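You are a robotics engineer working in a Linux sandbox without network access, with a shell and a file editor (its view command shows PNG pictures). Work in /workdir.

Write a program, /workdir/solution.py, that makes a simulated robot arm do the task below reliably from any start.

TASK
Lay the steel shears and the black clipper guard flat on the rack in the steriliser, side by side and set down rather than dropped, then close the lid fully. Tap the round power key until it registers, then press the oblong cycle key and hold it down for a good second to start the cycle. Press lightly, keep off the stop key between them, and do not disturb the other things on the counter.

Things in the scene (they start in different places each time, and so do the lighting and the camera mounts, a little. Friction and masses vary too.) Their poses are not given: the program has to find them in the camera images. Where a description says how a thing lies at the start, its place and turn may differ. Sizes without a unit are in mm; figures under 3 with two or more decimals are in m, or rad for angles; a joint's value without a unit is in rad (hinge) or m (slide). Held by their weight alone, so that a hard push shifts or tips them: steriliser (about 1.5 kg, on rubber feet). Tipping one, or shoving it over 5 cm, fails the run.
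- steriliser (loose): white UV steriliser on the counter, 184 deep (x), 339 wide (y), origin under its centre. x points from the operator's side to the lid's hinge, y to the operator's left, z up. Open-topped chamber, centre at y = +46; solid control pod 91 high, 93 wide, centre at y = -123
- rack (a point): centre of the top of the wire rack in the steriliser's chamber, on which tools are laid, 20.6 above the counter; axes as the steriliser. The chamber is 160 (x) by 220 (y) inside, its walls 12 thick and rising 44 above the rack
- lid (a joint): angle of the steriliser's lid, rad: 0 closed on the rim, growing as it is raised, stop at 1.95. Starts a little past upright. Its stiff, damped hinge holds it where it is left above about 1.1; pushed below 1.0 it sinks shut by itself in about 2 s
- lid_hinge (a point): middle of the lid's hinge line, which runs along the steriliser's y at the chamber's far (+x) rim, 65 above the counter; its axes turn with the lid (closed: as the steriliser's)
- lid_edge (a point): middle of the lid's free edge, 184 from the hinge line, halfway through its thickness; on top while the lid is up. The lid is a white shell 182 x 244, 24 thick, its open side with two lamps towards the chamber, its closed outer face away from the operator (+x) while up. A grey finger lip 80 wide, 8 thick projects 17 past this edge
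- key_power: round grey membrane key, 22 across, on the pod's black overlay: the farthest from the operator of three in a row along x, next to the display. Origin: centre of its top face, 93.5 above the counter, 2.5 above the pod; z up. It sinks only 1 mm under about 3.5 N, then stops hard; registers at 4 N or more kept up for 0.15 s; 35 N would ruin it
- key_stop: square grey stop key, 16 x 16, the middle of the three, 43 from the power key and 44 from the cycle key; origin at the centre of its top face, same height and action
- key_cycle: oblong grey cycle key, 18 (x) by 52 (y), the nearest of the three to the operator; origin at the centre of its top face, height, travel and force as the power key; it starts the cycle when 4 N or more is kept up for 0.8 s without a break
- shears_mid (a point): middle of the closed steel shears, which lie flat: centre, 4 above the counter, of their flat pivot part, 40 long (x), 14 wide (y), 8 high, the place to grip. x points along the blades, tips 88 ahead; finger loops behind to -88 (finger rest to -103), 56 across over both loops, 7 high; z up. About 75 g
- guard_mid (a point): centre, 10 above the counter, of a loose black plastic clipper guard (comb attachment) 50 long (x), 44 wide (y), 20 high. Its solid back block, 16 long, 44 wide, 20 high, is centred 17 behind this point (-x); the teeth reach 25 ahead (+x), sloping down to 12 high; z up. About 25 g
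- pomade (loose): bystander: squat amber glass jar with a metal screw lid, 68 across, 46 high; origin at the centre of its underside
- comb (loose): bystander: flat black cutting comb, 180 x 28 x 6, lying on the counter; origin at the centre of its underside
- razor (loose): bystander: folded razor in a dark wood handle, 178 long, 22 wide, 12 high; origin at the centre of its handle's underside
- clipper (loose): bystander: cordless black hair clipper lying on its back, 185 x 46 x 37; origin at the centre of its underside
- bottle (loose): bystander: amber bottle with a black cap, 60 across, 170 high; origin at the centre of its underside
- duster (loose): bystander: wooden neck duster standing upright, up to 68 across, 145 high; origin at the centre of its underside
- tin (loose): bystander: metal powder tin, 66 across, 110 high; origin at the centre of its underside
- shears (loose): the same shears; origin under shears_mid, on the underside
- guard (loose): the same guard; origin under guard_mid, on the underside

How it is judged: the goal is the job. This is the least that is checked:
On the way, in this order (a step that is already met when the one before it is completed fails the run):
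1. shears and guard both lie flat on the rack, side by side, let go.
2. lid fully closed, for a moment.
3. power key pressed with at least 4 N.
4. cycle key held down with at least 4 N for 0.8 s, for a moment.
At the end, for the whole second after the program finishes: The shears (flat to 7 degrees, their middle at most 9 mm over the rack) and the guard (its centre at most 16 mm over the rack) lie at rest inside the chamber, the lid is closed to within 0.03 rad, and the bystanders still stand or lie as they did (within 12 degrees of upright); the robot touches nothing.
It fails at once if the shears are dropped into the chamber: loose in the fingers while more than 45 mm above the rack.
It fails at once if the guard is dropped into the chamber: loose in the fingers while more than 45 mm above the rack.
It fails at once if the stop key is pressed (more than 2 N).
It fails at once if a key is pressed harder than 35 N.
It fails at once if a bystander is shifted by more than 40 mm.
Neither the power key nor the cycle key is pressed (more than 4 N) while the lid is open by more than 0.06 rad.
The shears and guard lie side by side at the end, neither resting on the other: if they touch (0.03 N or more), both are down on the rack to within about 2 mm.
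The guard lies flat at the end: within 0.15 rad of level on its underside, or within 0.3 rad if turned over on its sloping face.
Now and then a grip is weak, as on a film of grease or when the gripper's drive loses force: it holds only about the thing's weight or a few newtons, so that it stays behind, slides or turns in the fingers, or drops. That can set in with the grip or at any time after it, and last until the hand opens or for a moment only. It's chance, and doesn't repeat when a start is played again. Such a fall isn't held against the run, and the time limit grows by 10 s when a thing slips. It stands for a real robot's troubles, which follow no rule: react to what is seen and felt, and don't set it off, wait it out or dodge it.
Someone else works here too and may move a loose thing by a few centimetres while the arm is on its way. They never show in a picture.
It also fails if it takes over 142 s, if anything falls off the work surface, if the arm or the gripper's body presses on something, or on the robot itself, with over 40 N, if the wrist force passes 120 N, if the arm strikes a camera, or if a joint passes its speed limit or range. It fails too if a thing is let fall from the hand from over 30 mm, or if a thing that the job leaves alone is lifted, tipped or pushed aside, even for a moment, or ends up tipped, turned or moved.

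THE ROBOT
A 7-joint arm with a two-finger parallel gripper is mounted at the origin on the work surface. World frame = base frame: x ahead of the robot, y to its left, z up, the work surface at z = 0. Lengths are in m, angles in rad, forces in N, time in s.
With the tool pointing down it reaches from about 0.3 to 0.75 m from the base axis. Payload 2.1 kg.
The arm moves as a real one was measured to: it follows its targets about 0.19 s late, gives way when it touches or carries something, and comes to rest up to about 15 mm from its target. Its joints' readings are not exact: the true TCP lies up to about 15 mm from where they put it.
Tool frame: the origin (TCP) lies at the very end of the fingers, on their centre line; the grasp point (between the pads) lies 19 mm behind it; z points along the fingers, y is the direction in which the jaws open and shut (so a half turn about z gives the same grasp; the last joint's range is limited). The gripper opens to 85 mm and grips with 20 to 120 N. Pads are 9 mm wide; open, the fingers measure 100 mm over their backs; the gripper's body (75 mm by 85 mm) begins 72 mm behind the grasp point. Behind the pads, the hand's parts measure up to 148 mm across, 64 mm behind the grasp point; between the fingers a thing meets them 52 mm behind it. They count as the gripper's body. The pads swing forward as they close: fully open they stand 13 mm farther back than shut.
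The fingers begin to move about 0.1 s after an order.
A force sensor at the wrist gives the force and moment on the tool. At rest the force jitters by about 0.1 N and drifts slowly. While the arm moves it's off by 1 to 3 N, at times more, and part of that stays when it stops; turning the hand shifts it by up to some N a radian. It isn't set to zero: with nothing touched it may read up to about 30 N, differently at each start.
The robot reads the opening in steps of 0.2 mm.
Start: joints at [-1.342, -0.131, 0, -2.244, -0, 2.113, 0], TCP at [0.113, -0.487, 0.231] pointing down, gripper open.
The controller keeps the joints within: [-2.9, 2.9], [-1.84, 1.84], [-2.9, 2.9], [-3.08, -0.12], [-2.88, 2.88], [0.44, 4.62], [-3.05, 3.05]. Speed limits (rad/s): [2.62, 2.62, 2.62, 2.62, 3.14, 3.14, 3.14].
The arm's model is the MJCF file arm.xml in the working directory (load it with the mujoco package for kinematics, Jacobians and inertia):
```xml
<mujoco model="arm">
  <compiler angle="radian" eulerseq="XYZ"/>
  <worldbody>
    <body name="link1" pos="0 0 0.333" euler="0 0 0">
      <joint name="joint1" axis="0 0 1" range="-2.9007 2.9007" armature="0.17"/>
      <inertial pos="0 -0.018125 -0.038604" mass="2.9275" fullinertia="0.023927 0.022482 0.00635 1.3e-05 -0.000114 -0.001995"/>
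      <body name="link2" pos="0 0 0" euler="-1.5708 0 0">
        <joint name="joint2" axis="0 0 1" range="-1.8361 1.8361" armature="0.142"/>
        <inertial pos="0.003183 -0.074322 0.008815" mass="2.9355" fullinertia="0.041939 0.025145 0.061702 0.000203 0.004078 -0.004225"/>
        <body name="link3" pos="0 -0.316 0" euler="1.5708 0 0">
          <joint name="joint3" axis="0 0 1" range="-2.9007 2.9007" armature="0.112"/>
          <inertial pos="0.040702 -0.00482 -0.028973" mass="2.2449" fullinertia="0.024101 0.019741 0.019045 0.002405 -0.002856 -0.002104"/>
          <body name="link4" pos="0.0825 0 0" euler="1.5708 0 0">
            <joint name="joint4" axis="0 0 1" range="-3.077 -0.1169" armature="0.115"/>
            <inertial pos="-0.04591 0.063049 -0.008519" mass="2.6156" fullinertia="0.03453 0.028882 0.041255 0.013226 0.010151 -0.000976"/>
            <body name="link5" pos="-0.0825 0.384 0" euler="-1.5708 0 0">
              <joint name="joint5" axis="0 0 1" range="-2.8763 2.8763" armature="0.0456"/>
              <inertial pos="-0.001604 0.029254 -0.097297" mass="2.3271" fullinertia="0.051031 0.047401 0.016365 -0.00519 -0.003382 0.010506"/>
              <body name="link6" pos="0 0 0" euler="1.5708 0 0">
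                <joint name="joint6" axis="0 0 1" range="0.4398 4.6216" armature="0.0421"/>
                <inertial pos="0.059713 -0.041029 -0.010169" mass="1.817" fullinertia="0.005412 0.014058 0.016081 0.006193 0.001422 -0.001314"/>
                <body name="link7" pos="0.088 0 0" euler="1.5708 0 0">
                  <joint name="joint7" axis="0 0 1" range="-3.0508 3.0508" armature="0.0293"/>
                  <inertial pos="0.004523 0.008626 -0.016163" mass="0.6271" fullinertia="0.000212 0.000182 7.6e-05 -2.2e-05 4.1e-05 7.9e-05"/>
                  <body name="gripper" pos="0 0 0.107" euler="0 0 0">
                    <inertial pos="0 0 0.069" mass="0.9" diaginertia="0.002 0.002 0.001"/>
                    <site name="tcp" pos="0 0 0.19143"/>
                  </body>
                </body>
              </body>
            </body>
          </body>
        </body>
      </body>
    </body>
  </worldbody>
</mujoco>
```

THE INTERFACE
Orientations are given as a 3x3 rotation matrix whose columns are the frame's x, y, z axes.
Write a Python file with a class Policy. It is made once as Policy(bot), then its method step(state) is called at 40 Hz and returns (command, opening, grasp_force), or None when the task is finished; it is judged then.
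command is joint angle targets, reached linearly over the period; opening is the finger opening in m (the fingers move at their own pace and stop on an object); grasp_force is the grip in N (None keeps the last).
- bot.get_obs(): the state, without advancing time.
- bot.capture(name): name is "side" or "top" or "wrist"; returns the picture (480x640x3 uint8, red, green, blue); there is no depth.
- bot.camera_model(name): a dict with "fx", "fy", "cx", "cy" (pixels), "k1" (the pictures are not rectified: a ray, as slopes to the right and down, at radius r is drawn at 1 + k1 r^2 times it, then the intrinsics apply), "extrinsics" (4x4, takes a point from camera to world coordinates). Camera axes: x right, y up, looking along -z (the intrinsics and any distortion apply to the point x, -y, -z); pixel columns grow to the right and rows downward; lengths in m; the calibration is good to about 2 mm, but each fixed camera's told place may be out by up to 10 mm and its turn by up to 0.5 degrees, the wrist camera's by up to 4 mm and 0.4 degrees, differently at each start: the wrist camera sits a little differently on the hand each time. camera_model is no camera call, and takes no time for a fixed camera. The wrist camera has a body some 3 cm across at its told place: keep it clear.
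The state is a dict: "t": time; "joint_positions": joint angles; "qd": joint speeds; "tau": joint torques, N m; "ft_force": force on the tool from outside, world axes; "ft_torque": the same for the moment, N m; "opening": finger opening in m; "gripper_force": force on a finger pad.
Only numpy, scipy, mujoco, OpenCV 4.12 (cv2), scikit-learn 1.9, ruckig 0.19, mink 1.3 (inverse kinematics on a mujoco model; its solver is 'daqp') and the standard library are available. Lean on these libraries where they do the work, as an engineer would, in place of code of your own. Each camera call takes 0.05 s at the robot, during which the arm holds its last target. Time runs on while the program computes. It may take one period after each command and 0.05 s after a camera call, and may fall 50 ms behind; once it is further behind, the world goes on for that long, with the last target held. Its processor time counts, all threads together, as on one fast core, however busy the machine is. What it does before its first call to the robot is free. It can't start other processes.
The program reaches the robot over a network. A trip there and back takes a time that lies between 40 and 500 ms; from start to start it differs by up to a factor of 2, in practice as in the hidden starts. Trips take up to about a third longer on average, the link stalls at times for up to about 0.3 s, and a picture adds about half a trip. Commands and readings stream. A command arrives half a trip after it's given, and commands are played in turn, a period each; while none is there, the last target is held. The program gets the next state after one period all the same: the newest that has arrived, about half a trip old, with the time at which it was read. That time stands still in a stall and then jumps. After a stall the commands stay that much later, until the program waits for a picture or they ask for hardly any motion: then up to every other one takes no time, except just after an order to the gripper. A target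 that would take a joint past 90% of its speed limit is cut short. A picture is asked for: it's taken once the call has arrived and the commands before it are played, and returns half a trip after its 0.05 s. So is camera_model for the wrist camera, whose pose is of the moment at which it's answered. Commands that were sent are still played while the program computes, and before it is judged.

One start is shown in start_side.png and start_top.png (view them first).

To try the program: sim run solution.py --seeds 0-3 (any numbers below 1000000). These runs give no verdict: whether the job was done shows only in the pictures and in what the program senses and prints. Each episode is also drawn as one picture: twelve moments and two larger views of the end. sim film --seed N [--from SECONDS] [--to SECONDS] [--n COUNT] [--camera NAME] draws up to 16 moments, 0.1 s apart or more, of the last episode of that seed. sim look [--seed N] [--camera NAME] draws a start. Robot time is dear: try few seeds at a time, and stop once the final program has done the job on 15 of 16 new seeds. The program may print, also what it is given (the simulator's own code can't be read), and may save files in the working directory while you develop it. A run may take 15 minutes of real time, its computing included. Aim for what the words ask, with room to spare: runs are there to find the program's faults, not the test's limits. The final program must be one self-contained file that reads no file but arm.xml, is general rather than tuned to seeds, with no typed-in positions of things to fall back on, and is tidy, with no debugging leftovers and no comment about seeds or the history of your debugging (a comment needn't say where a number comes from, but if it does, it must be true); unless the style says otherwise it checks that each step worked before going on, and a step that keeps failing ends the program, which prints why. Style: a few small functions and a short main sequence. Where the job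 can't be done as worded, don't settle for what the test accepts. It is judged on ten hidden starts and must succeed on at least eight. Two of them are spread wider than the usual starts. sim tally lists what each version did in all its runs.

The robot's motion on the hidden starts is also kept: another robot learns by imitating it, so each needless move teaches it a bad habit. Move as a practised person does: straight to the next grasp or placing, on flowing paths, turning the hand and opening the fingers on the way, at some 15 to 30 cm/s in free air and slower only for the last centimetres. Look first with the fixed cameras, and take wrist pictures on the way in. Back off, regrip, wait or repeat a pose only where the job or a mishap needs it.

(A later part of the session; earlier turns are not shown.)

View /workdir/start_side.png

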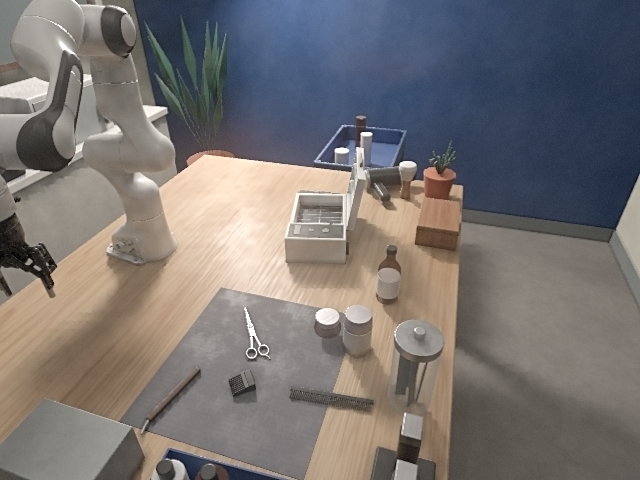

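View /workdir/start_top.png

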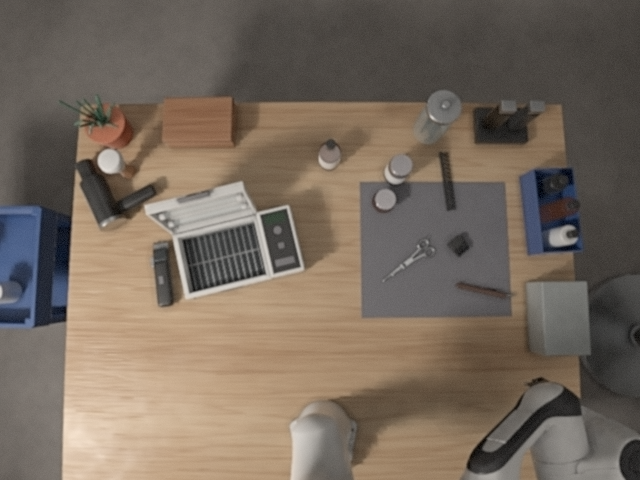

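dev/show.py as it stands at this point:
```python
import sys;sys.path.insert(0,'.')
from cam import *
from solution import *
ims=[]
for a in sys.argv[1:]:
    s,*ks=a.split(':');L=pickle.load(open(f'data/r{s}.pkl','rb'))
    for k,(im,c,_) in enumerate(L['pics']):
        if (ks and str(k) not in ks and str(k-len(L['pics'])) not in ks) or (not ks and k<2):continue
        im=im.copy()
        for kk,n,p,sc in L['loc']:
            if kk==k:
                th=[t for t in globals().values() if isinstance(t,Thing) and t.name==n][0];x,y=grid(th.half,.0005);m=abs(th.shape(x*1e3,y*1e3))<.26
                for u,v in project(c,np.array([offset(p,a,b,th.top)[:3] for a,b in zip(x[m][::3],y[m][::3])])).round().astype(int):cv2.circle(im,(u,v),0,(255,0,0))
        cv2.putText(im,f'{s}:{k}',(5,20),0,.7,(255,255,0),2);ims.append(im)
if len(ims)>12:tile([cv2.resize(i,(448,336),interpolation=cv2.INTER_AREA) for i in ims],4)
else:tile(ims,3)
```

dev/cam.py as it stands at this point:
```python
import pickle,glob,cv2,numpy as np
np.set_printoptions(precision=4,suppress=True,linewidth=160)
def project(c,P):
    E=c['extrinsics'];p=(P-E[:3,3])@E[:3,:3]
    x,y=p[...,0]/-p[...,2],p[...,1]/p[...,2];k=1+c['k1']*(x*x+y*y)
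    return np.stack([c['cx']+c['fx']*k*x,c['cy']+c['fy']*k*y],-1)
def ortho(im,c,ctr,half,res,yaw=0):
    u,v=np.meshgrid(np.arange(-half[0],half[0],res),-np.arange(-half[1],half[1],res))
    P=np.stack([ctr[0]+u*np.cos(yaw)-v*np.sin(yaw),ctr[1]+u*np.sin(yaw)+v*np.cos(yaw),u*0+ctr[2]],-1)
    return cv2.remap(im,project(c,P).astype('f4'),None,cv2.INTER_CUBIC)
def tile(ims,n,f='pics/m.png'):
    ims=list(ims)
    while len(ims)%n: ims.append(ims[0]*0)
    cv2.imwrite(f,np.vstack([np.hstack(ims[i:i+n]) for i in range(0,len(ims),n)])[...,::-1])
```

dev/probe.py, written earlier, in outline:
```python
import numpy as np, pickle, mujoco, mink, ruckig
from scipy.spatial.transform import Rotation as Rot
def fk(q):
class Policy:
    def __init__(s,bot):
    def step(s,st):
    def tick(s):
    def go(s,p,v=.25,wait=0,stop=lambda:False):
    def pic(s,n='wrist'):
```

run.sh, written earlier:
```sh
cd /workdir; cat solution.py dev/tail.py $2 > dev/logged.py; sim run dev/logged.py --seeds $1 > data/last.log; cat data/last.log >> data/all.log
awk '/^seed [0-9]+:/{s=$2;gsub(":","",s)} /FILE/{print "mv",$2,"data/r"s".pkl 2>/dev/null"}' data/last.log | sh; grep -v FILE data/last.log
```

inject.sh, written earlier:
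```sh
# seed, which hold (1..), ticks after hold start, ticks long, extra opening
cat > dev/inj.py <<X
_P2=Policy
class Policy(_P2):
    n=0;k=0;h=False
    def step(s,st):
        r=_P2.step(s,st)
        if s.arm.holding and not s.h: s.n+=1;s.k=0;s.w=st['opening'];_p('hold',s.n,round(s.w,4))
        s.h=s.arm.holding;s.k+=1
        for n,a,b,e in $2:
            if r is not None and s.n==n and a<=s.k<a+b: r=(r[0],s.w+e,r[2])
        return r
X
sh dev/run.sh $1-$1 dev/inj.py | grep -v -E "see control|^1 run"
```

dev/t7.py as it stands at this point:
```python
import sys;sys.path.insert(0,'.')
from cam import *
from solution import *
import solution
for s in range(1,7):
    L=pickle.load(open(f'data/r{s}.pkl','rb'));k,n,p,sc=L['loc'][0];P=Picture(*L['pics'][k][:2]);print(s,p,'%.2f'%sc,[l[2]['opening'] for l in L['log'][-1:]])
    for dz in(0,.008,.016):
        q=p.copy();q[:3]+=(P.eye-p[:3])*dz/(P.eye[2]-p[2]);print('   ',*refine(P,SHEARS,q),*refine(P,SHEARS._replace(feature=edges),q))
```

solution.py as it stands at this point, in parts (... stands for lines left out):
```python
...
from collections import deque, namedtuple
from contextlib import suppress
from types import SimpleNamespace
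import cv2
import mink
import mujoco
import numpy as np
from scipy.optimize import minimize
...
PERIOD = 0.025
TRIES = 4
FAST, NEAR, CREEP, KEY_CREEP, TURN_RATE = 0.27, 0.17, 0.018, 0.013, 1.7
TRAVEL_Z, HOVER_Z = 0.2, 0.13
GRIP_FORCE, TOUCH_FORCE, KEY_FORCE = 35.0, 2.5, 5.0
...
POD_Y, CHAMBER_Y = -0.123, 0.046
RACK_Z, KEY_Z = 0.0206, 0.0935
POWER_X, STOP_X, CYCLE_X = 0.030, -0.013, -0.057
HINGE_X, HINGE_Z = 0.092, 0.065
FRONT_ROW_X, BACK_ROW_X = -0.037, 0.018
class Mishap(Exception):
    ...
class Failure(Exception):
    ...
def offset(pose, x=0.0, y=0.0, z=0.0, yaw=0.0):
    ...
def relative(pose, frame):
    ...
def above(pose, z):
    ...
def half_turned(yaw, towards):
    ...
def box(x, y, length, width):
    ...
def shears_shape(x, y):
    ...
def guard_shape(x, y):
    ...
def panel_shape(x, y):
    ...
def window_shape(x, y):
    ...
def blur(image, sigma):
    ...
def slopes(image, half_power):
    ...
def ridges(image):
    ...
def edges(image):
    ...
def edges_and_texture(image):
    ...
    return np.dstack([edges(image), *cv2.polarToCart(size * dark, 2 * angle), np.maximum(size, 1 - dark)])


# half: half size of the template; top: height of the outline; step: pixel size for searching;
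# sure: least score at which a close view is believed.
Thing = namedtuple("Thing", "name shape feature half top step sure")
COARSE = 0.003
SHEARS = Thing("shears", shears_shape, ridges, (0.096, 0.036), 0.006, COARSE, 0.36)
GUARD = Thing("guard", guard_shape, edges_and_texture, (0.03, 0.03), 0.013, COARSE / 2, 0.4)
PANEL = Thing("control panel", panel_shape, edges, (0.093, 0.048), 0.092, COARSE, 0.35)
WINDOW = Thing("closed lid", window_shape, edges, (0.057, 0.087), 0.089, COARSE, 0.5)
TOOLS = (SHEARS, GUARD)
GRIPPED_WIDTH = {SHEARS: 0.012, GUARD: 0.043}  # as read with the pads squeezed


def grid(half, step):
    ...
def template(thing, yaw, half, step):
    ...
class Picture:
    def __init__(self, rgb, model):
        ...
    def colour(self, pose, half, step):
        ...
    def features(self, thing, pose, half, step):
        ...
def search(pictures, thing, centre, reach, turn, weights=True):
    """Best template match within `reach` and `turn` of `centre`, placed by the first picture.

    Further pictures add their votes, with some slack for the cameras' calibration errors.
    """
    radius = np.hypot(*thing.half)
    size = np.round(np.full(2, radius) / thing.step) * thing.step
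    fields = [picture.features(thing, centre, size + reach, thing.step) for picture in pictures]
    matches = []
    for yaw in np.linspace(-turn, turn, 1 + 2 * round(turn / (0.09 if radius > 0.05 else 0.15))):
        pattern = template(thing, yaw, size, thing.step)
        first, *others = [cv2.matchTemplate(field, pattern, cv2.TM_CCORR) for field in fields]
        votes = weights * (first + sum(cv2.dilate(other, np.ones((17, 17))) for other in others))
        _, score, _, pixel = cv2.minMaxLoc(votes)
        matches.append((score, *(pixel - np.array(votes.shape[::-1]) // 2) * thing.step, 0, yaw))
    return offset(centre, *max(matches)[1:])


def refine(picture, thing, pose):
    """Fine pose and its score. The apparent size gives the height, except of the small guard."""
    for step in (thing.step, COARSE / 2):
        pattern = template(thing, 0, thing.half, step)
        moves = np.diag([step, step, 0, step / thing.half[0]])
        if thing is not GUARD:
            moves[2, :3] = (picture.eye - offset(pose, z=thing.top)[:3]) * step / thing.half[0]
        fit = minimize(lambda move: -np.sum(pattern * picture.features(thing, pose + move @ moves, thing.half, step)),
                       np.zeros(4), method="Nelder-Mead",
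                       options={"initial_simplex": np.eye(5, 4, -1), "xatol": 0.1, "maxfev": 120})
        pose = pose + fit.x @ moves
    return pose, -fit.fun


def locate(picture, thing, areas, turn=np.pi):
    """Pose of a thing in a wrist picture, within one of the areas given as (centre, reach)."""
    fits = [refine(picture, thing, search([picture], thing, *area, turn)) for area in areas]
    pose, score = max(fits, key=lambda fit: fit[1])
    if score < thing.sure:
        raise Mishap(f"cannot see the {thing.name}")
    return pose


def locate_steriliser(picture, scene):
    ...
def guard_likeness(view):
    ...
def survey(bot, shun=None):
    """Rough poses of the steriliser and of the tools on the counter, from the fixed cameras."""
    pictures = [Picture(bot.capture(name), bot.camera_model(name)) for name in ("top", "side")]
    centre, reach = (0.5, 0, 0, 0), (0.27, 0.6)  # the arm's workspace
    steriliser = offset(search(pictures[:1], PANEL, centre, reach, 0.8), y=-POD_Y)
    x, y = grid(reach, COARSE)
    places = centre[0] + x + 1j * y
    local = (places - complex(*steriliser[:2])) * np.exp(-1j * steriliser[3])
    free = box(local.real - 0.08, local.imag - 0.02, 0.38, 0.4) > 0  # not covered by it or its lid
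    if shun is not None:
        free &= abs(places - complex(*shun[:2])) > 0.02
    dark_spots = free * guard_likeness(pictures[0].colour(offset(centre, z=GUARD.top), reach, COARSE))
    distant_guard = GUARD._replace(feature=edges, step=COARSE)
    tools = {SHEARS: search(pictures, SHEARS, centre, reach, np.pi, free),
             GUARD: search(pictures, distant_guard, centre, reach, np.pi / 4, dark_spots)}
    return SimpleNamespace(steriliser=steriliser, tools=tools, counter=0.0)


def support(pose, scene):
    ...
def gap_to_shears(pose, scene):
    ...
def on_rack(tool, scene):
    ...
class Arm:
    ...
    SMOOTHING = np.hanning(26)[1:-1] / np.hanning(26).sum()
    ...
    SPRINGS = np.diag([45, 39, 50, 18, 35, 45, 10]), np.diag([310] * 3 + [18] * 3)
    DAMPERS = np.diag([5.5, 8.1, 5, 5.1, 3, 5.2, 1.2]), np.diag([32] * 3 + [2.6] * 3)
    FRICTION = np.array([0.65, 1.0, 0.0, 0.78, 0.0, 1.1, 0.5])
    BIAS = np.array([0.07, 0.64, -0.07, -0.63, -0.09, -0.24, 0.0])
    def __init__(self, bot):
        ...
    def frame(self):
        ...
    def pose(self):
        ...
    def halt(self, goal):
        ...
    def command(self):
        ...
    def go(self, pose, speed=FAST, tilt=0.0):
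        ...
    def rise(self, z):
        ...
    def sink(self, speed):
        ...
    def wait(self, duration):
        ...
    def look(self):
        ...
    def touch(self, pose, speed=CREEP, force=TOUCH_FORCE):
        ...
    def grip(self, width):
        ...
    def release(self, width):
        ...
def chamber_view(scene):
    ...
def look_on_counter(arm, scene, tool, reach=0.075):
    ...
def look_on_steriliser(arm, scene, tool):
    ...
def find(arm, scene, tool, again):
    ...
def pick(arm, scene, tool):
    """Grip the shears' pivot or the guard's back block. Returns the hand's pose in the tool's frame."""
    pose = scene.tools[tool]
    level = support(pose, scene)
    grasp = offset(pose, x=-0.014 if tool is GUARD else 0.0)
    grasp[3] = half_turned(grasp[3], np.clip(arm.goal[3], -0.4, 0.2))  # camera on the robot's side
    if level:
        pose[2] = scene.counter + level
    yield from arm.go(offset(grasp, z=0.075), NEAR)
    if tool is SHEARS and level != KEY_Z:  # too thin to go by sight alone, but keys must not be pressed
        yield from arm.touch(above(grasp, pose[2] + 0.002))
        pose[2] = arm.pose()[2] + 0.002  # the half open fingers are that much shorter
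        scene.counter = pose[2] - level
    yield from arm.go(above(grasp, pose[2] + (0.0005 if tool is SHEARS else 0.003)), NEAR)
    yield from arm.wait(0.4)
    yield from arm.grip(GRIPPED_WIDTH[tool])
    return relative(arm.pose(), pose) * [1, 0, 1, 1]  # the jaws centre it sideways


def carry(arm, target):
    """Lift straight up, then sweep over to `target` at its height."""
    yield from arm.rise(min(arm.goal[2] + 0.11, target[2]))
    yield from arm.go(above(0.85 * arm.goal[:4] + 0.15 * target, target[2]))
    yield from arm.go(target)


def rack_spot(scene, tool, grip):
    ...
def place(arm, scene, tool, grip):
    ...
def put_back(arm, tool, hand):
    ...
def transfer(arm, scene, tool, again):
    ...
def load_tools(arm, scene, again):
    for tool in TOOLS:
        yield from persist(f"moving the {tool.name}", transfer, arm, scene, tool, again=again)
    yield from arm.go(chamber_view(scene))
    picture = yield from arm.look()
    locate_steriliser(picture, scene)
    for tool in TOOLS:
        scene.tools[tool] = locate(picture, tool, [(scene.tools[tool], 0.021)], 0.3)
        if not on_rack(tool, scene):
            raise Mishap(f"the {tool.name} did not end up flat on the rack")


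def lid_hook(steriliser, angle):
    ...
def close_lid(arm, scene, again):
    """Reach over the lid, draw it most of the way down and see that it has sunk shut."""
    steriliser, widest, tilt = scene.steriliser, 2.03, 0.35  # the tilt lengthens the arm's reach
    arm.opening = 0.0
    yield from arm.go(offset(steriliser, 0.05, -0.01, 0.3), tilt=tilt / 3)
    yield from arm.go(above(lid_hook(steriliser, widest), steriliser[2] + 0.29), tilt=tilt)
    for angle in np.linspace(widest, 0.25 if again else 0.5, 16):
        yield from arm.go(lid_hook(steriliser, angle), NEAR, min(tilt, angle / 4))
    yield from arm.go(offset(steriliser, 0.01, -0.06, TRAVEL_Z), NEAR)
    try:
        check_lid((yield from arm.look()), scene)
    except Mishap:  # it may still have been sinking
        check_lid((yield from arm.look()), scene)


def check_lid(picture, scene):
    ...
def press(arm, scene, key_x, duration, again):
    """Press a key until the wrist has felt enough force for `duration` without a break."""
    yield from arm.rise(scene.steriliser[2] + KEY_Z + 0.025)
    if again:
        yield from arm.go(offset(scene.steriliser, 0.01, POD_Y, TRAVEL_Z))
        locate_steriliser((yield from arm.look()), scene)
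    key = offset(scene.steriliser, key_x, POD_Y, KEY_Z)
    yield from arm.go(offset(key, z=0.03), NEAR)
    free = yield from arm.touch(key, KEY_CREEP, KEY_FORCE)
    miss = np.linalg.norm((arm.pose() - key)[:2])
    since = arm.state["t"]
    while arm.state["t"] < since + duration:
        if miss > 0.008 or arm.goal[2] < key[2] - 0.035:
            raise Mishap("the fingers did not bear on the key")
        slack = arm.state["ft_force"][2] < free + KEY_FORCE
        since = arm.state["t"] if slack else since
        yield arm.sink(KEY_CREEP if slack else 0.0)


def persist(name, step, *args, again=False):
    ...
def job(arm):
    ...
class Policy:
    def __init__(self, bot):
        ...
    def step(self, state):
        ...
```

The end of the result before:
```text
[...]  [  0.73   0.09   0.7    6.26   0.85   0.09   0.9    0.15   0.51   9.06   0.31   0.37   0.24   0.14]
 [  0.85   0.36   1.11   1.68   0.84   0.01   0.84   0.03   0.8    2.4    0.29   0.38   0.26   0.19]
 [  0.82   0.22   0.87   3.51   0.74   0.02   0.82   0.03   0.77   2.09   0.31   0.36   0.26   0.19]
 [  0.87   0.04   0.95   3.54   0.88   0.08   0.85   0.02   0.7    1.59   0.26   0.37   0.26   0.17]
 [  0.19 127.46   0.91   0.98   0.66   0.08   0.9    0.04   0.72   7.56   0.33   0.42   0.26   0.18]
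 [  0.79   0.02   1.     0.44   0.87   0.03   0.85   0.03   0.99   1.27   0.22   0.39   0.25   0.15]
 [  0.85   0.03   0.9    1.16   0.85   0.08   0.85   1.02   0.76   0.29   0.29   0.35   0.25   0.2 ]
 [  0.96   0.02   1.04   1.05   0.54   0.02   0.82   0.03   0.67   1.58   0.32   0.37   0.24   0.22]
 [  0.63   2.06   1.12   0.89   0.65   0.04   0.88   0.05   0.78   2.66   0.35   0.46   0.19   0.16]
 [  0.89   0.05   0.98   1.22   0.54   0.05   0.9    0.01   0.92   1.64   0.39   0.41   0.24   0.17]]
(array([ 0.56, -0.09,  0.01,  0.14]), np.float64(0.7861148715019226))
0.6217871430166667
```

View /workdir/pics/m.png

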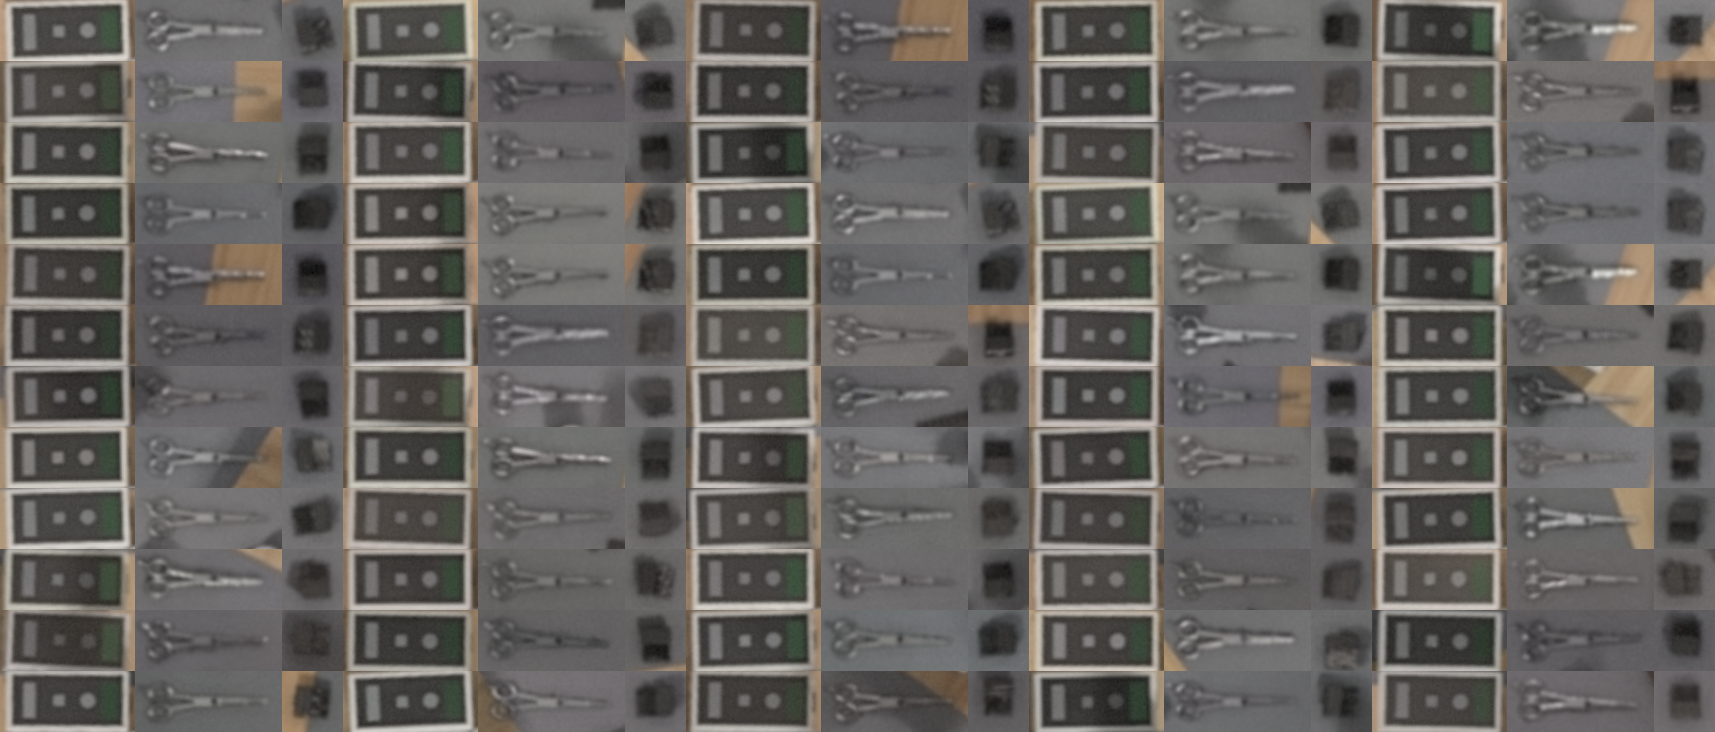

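```bash
cd /workdir; cat > dev/e1.py <<'E'
exec(open('dev/ed.py').read())
rep('"""Best template match within `reach` and `turn` of `centre`, placed by the first picture.','"""Template matches within `reach` and `turn` of `centre`, best first, placed by the first picture.')
rep('return offset(centre, *max(matches)[1:])','return [offset(centre, *match[1:]) for match in sorted(matches, reverse=True)]')
rep('''    fits = [refine(picture, thing, search([picture], thing, *area, turn)) for area in areas]
''','''    fits = []
    for centre, reach in areas:
        for match in search([picture], thing, centre, reach, turn)[:8]:
            fits.append(refine(picture, thing, match))
            if fits[-1][1] > 1.25 * thing.sure:
                break
''')
rep('reach, 0.8), y=','reach, 0.8)[0], y=');rep('np.pi, free),','np.pi, free)[0],');rep('dark_spots)}','dark_spots)[0]}')
rep('if thing is not GUARD:','if thing.shape is not guard_shape:')
rep('COARSE / 2, 0.4)','COARSE / 2, 0.48)')
rep('''        scene.tools[tool] = locate(picture, tool, [(scene.tools[tool], 0.021)], 0.3)
''','''        expected = tool._replace(sure=0.33)  # a fainter match will do in the very place where it was left
        scene.tools[tool] = locate(picture, expected, [(scene.tools[tool], 0.021)], 0.3)
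''')
open('solution.py','w').write(s)
E
python dev/e1.py; sh dev/inject.sh 22 "[(1,118,12,.012),(2,50,8,.0025)]"; sh dev/inject.sh 23 "[(1,45,10,.0026),(2,105,12,.012)]"; python dev/show.py 22 23
```

View /workdir/pics/m.png

```text
seed 22: ran (73.83 s, 3.29 s of it while the program computed)
  peaks (forces smoothed over 0.04 s; joint_speed as a share of its limit): {'wrist_N': 19.51, 'joint_speed': 0.58}
  printed:
    5.8 see shears [ 0.5835 -0.2871  0.0022 -2.3058] 0.88
    7.7 touch err [-0.4 -0.2  3.5  2.2]
    9.1 hold 1 0.0113
    moving the shears: it slipped from the fingers; trying again
    16.6 see shears [ 0.4601  0.1086  0.0225 -1.391 ] 0.66
    16.6 see shears [ 0.4939 -0.0516  0.0912  3.1975] 0.34
    16.6 see shears [ 0.5198 -0.0329  0.1003  0.0611] 0.24
    16.6 see shears [ 0.4798 -0.037   0.1034 -1.4819] 0.19
    16.6 see shears [ 0.527  -0.04    0.103   0.1811] 0.28
    16.6 see shears [ 0.4675 -0.0163  0.1144 -1.3677] 0.21
    16.6 see shears [0.4343 0.0381 0.1022 1.7013] 0.20
    16.6 see shears [ 0.5201 -0.0421  0.0983 -0.1285] 0.12
    16.6 see shears [ 0.4857 -0.0503  0.0933  0.1609] 0.21
    16.6 see shears [ 0.4602  0.1087  0.0223 -1.3908] 0.66
    19.8 touch err [-1.1 -0.6 -6.9 -6. ]
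    21.3 hold 2 0.0127
    moving the shears: it slipped from the fingers; trying again
    25.7 see shears [0.5293 0.0838 0.025  3.198 ] 0.19
    25.7 see shears [ 0.4924  0.2336  0.0271 -2.9561] 0.18
    25.7 see shears [0.4953 0.2062 0.0228 0.1868] 0.19
    25.7 see shears [0.5024 0.0928 0.0336 0.0778] 0.20
    25.7 see shears [ 0.5042  0.1829  0.0187 -1.4864] 0.17
    25.7 see shears [0.5064 0.155  0.0264 1.7583] 0.16
    25.7 see shears [0.4969 0.154  0.022  1.6756] 0.13
    25.7 see shears [ 0.491   0.1742  0.0355 -1.3826] 0.18
    25.7 see shears [ 0.4934 -0.0537  0.088   3.1989] 0.35
    25.7 see shears [ 0.5203 -0.0366  0.0941  0.063 ] 0.25
    25.7 see shears [ 0.4801 -0.0487  0.0969 -1.4611] 0.17
    25.7 see shears [ 0.5212 -0.0449  0.0943 -0.1278] 0.12
    25.7 see shears [ 0.5273 -0.043   0.0983  0.1862] 0.29
    25.7 see shears [ 0.4857 -0.0469  0.0988  0.1581] 0.21
    25.7 see shears [ 0.4678 -0.0192  0.1095 -1.3618] 0.19
    25.7 see shears [0.4347 0.0384 0.1046 1.6939] 0.19
    25.7 see shears [ 0.5157  0.0786  0.041  -2.9463] 0.16
    25.7 see shears [0.5128 0.0779 0.0429 0.0889] 0.17
    25.7 see shears [0.4643 0.2417 0.06   0.1719] 0.17
    25.7 see shears [0.5186 0.0849 0.0458 3.2048] 0.20
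    25.7 see shears [0.5309 0.2616 0.0598 0.0982] 0.19
    25.7 see shears [0.4249 0.2557 0.0394 3.3104] 0.23
    25.7 see shears [ 0.4249  0.2557  0.0394 -2.9728] 0.23
    25.7 see shears [0.5613 0.2643 0.0547 0.3336] 0.14
    35.3 see shears [0.3271 0.0669 0.0017 0.5612] 0.78
    37.4 touch err [-0.  -0.4 -0.9  2.2]
    38.8 hold 3 0.0113
    44.2 touch err [-0.4 -1.2 -1.5  0.6]
    48.0 see guard [ 0.4474 -0.1524  0.0049  3.0109] 0.98
    50.5 hold 4 0.0423
    56.4 touch err [-0.2 -2.1 -5.9 -2.4]
    59.1 see shears [0.4618 0.1659 0.0265 1.6674] 0.86
    59.1 see guard [ 0.514   0.2106  0.0296 -3.3573] 0.63
    64.5 see closed  [0.499  0.1672 0.006  0.1336] 0.92
    67.3 touch err [ 0.4 -2.  -0.4  4.6]
    70.2 touch err [ 0.8 -1.8 -1.6  4.4]
seed 22 drawn, picture: /workdir/pics/film_72_22.png
seed 23: ran (44.81 s, 2.12 s of it while the program computed)
  peaks (forces smoothed over 0.04 s; joint_speed as a share of its limit): {'wrist_N': 45.08, 'joint_speed': 0.38}; upsets: ['shears was moved 27 mm at 3.6 s']
  printed:
    5.0 see shears [ 0.5644 -0.4148  0.0109  1.1713] 0.91
    7.1 touch err [-1.2  2.2 -4.3  2.2]
    8.6 hold 1 0.0113
    13.8 touch err [-0.4 -0.7 81.1  1. ]
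    18.7 see guard [ 0.4974 -0.2797  0.0106  3.4877] 0.93
    21.0 hold 2 0.0421
    moving the guard: it slipped from the fingers; trying again
    27.6 see guard [ 0.5873  0.0364  0.0349 -0.0801] 0.75
    27.6 see guard [ 0.5063 -0.0776  0.1078  1.4819] 0.37
    27.6 see guard [ 0.508  -0.0549  0.1078 -1.6185] 0.37
    27.6 see guard [ 0.5084 -0.0556  0.1078 -1.6842] 0.36
    27.6 see guard [ 0.5068 -0.0773  0.1078  1.5311] 0.37
    27.6 see guard [ 0.5118 -0.0523  0.1078 -0.0473] 0.30
    27.6 see guard [ 0.5113 -0.0516  0.1078  0.0001] 0.28
    27.6 see guard [ 0.5261 -0.053   0.1078  3.0423] 0.19
    27.6 see guard [ 0.5261 -0.053   0.1078 -3.2409] 0.19
    29.6 see shears [0.5112 0.1023 0.0264 1.4883] 0.86
    29.6 see guard [ 0.5877  0.0364  0.0337 -0.0808] 0.75
    35.0 see closed  [ 0.5468  0.0923  0.013  -0.0768] 0.90
    38.0 touch err [ 0.3 -3.4 -5.1  8.1]
    41.2 touch err [ 0.9 -2.9 -6.3  7.6]
seed 23 drawn, picture: /workdir/pics/film_73_23.png
```

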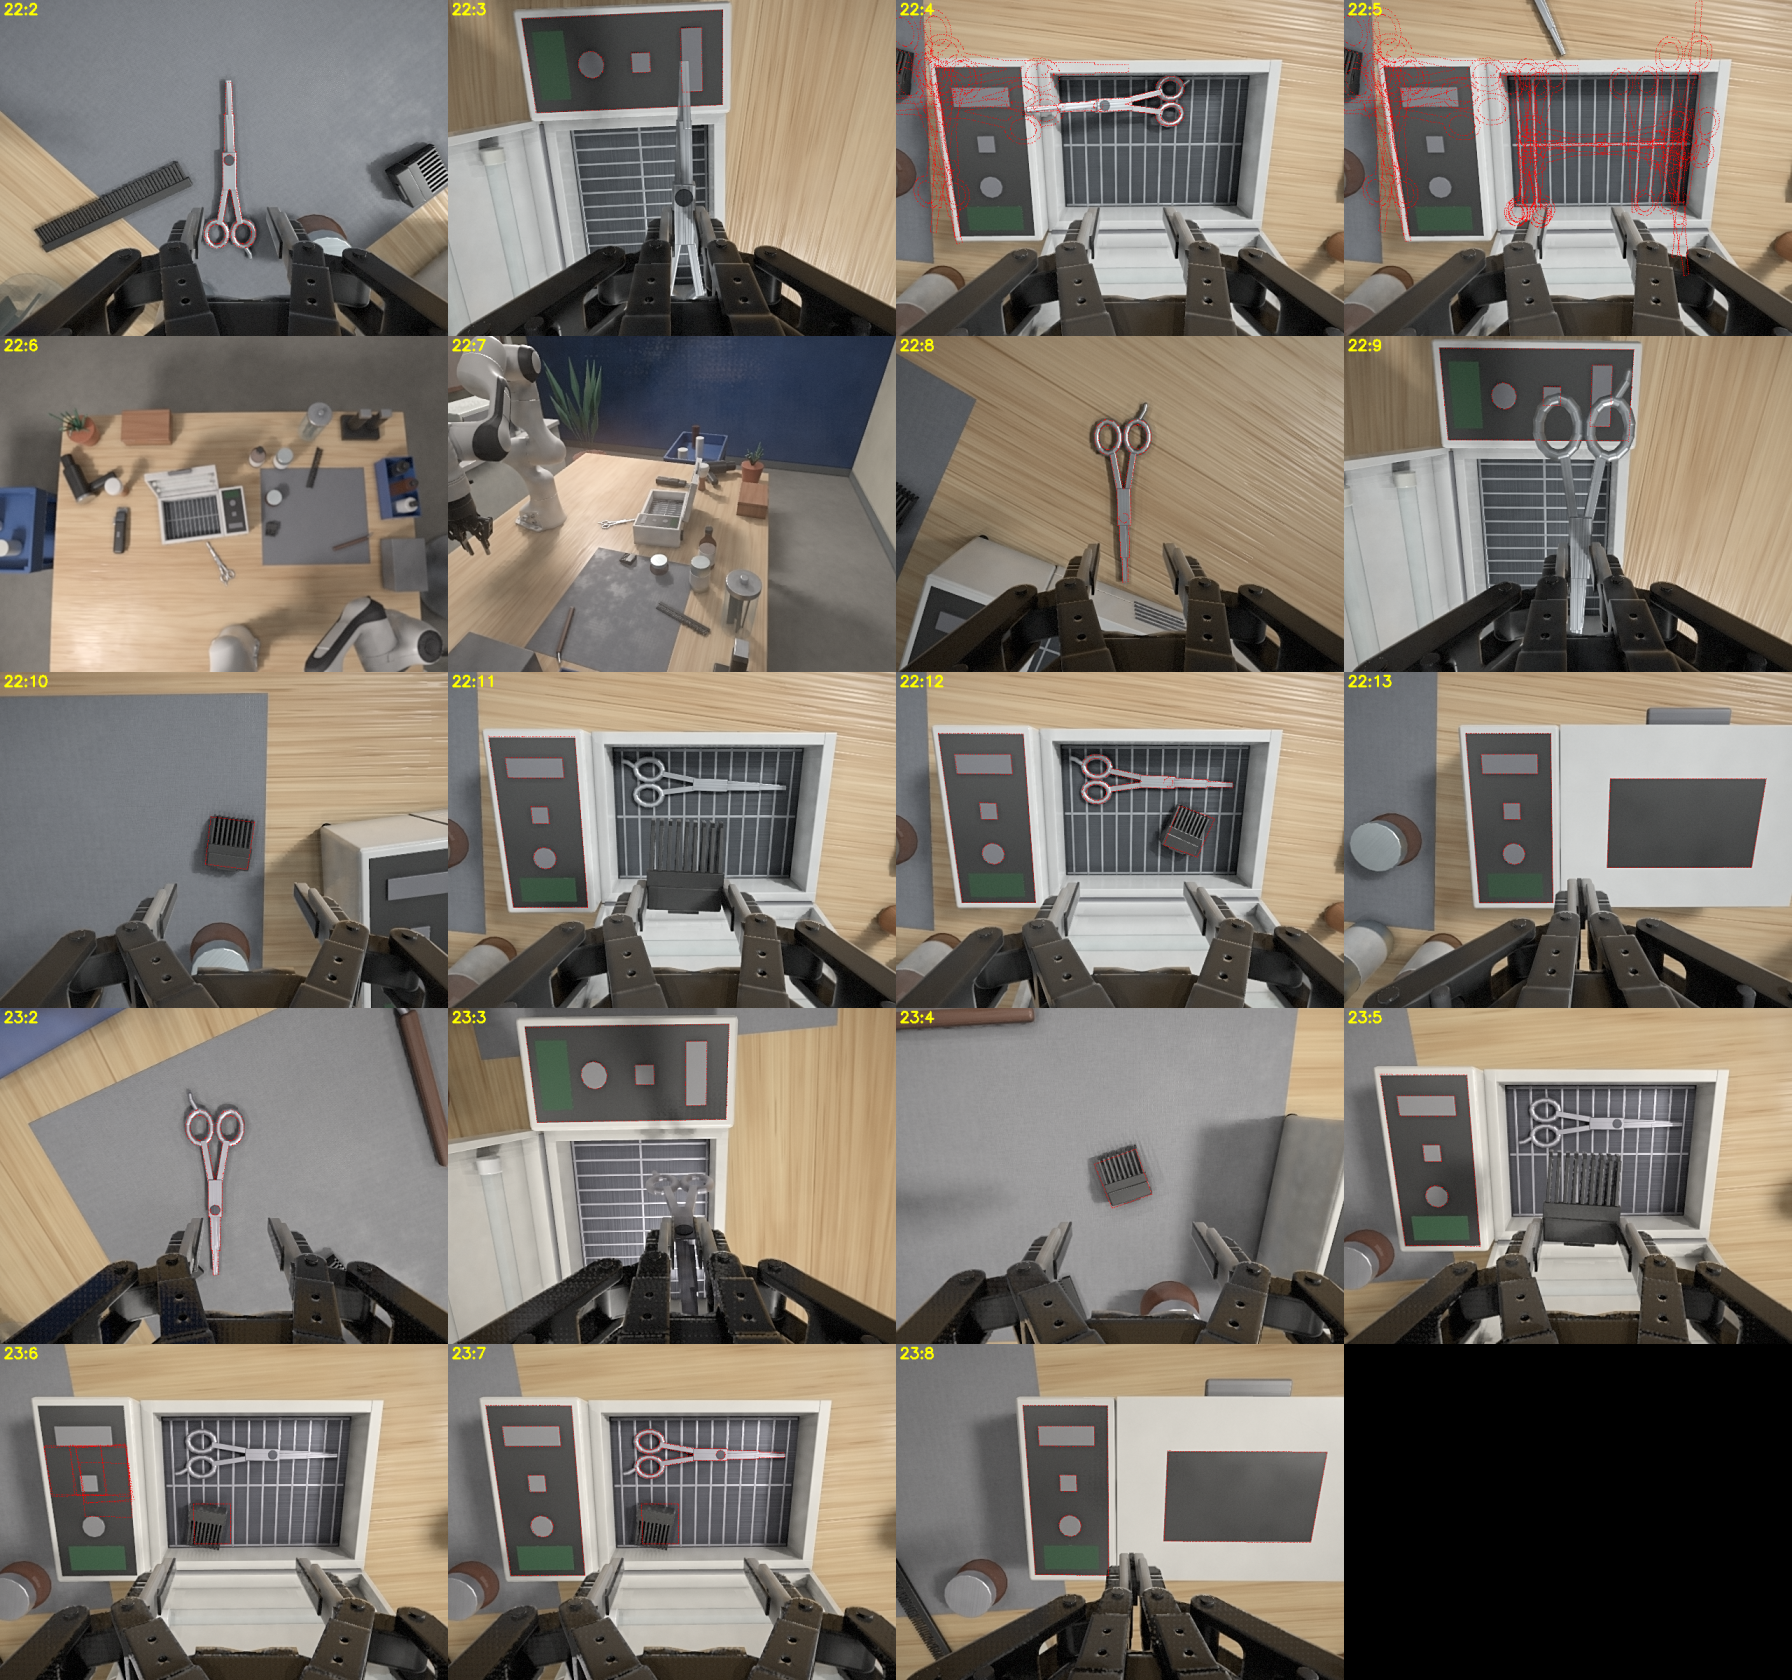

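```bash
cd /workdir; cat > dev/e1.py <<'E'
exec(open('dev/ed.py').read())
rep('x=-0.014 if tool is GUARD else 0.0)','x=-0.014 if tool is GUARD else -0.007)  # towards the heavier end')
rep('COARSE, 0.36)','COARSE, 0.42)')
rep('arm.goal[2] + 0.11,','arm.goal[2] + 0.13,')
rep('+ 0.027\n    scene','+ 0.025\n    scene')
rep('''did not end up flat on the rack")
''','''did not end up flat on the rack")
    print("Shears and guard lie side by side on the rack.")
''')
rep('''still have been sinking
        check_lid((yield from arm.look()), scene)
''','''still have been sinking
        check_lid((yield from arm.look()), scene)
    print("The lid is shut.")
''')
rep('''if slack else 0.0)
''','''if slack else 0.0)
    print(f"Key pressed with {arm.state['ft_force'][2] - free:.1f} N for over {duration} s.")
''')
open('solution.py','w').write(s)
E
python dev/e1.py; for s in 4 25 27 52; do sh dev/run.sh $s-$s | grep -v -E "see control|^1 run|drawn"; done; python - <<'E'
import sys;sys.path[:0]=['dev']
from cam import *
from probe import fk
ims=[]
for s in(4,25,27,52):
    L=pickle.load(open(f'data/r{s}.pkl','rb'))['log'];im=np.full((330,1700,3),255,'u1');t=np.array([l[2]['t'] for l in L]);F=np.array([l[2]['ft_force'] for l in L]);F-=F[0];P=np.array([fk(l[2]['joint_positions']) for l in L])
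    for v in(0,4,10):cv2.line(im,(0,250-v*12),(1700,250-v*12),(200,200,200))
    for k in range(0,50,2):cv2.putText(im,str(k),(k*34,325),0,.4,(0,0,0))
    for y,c in((F[:,0]*12,(255,0,0)),(F[:,1]*12,(0,170,0)),(F[:,2]*12,(0,0,255)),(P[:,2]*750,(0,0,0))):cv2.polylines(im,[np.c_[t*34,250-y].astype('i4')],0,c)
    ims.append(im)
tile(ims,1)
E
```

View /workdir/pics/m.png

```text
seed 4: ran (45.44 s, 1.35 s of it while the program computed)
  peaks (forces smoothed over 0.04 s; joint_speed as a share of its limit): {'wrist_N': 14.01, 'joint_speed': 0.54}
  printed:
    5.8 see shears [ 0.4886 -0.3647  0.0005 -1.7294] 0.79
    7.7 touch err [-1.6  1.3  4.5  2.9]
    15.1 touch err [-0.4 -0.8  0.7  0.8]
    19.1 see guard [ 0.6437 -0.2764  0.009  -1.6382] 0.99
    27.9 touch err [ 0.2 -0.3  2.2 -4.2]
    30.7 see shears [0.4911 0.1275 0.0198 4.6141] 0.85
    30.7 see guard [0.5487 0.0934 0.0277 2.6925] 0.77
    Shears and guard lie side by side on the rack.
    36.3 see closed  [ 0.5258  0.1344  0.0056 -0.0773] 0.90
    The lid is shut.
    39.1 touch err [-0.1 -2.9  1.2  8. ]
    Key pressed with 7.2 N for over 0.15 s.
    41.8 touch err [ 0.1 -3.7  0.   8.8]
    Key pressed with 12.2 N for over 0.9 s.
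seed 25: ran (49.78 s, 1.25 s of it while the program computed)
  peaks (forces smoothed over 0.04 s; joint_speed as a share of its limit): {'wrist_N': 11.37, 'joint_speed': 0.54}
  printed:
    4.7 see shears [ 0.5068 -0.2568  0.0081 -0.501 ] 0.94
    6.7 touch err [-0.3  1.1 -3.7  3.3]
    moving the shears: it slipped from the fingers; trying again
    10.6 see shears [ 0.5046 -0.2609  0.0067 -0.4976] 0.94
    12.6 touch err [-0.7  0.5 -2.2  1.6]
    19.3 touch err [-0.3 -1.3 -3.3  0.8]
    23.8 see guard [ 0.5177 -0.4285  0.0085  2.1358] 1.08
    32.8 touch err [-0.3 -2.2 -6.9 -2.6]
    35.4 see shears [0.4822 0.1853 0.0261 1.5404] 0.84
    35.4 see guard [ 0.5298  0.2162  0.0318 -3.4852] 0.61
    Shears and guard lie side by side on the rack.
    40.8 see closed  [0.5142 0.1833 0.0085 0.0279] 0.89
    The lid is shut.
    43.5 touch err [ 0.6 -3.5 -3.3  8.1]
    Key pressed with 6.7 N for over 0.15 s.
    46.4 touch err [ 1.2 -3.4 -4.5  9.1]
    Key pressed with 9.9 N for over 0.9 s.
seed 27: ran (43.73 s, 1.32 s of it while the program computed)
  peaks (forces smoothed over 0.04 s; joint_speed as a share of its limit): {'wrist_N': 11.09, 'joint_speed': 0.54}; upsets: ['shears was moved 32 mm at 3.2 s']
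  printed:
    4.6 see shears [ 0.4484 -0.4777  0.0065 -1.6016] 0.86
    6.7 touch err [-0.8  1.7 -0.6  2.4]
    14.3 touch err [ 0.1 -1.4 -0.6  0.1]
    18.4 see guard [ 0.4931 -0.3008  0.0099 -1.3937] 1.12
    26.9 touch err [ 0.2 -2.6  0.5 -2.8]
    29.5 see shears [0.4762 0.2005 0.0255 1.5774] 0.80
    29.5 see guard [ 0.5338  0.2295  0.0285 -0.3414] 0.58
    Shears and guard lie side by side on the rack.
    34.9 see closed  [0.514  0.1995 0.0081 0.0104] 0.90
    The lid is shut.
    37.4 touch err [ 0.5 -3.6 -0.8  8. ]
    Key pressed with 9.5 N for over 0.15 s.
    40.2 touch err [ 1.  -3.2 -2.   8.5]
    Key pressed with 10.0 N for over 0.9 s.
seed 52: ran (41.83 s, 1.32 s of it while the program computed)
  peaks (forces smoothed over 0.04 s; joint_speed as a share of its limit): {'wrist_N': 12.39, 'joint_speed': 0.38}
  printed:
    5.1 see shears [ 0.4497 -0.2729  0.0043 -0.003 ] 0.98
    6.9 touch err [-0.7  0.2 -0.3  4.6]
    13.5 touch err [-0.5 -0.7  1.5  0.6]
    17.4 see guard [ 0.6141 -0.3053  0.008   3.3289] 0.88
    25.5 touch err [-0.5 -1.5 -2.5 -1.5]
    28.1 see shears [0.4765 0.1283 0.0315 1.426 ] 0.78
    28.1 see guard [ 0.5384  0.1574  0.0276 -3.635 ] 0.69
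    Shears and guard lie side by side on the rack.
    33.3 see closed  [ 0.5106  0.1188  0.0039 -0.1084] 0.91
    The lid is shut.
    35.8 touch err [-0.1 -3.2  1.2  8.4]
    Key pressed with 7.1 N for over 0.15 s.
    38.4 touch err [ 0.1 -3.8  0.1  9.2]
    Key pressed with 10.6 N for over 0.9 s.
```

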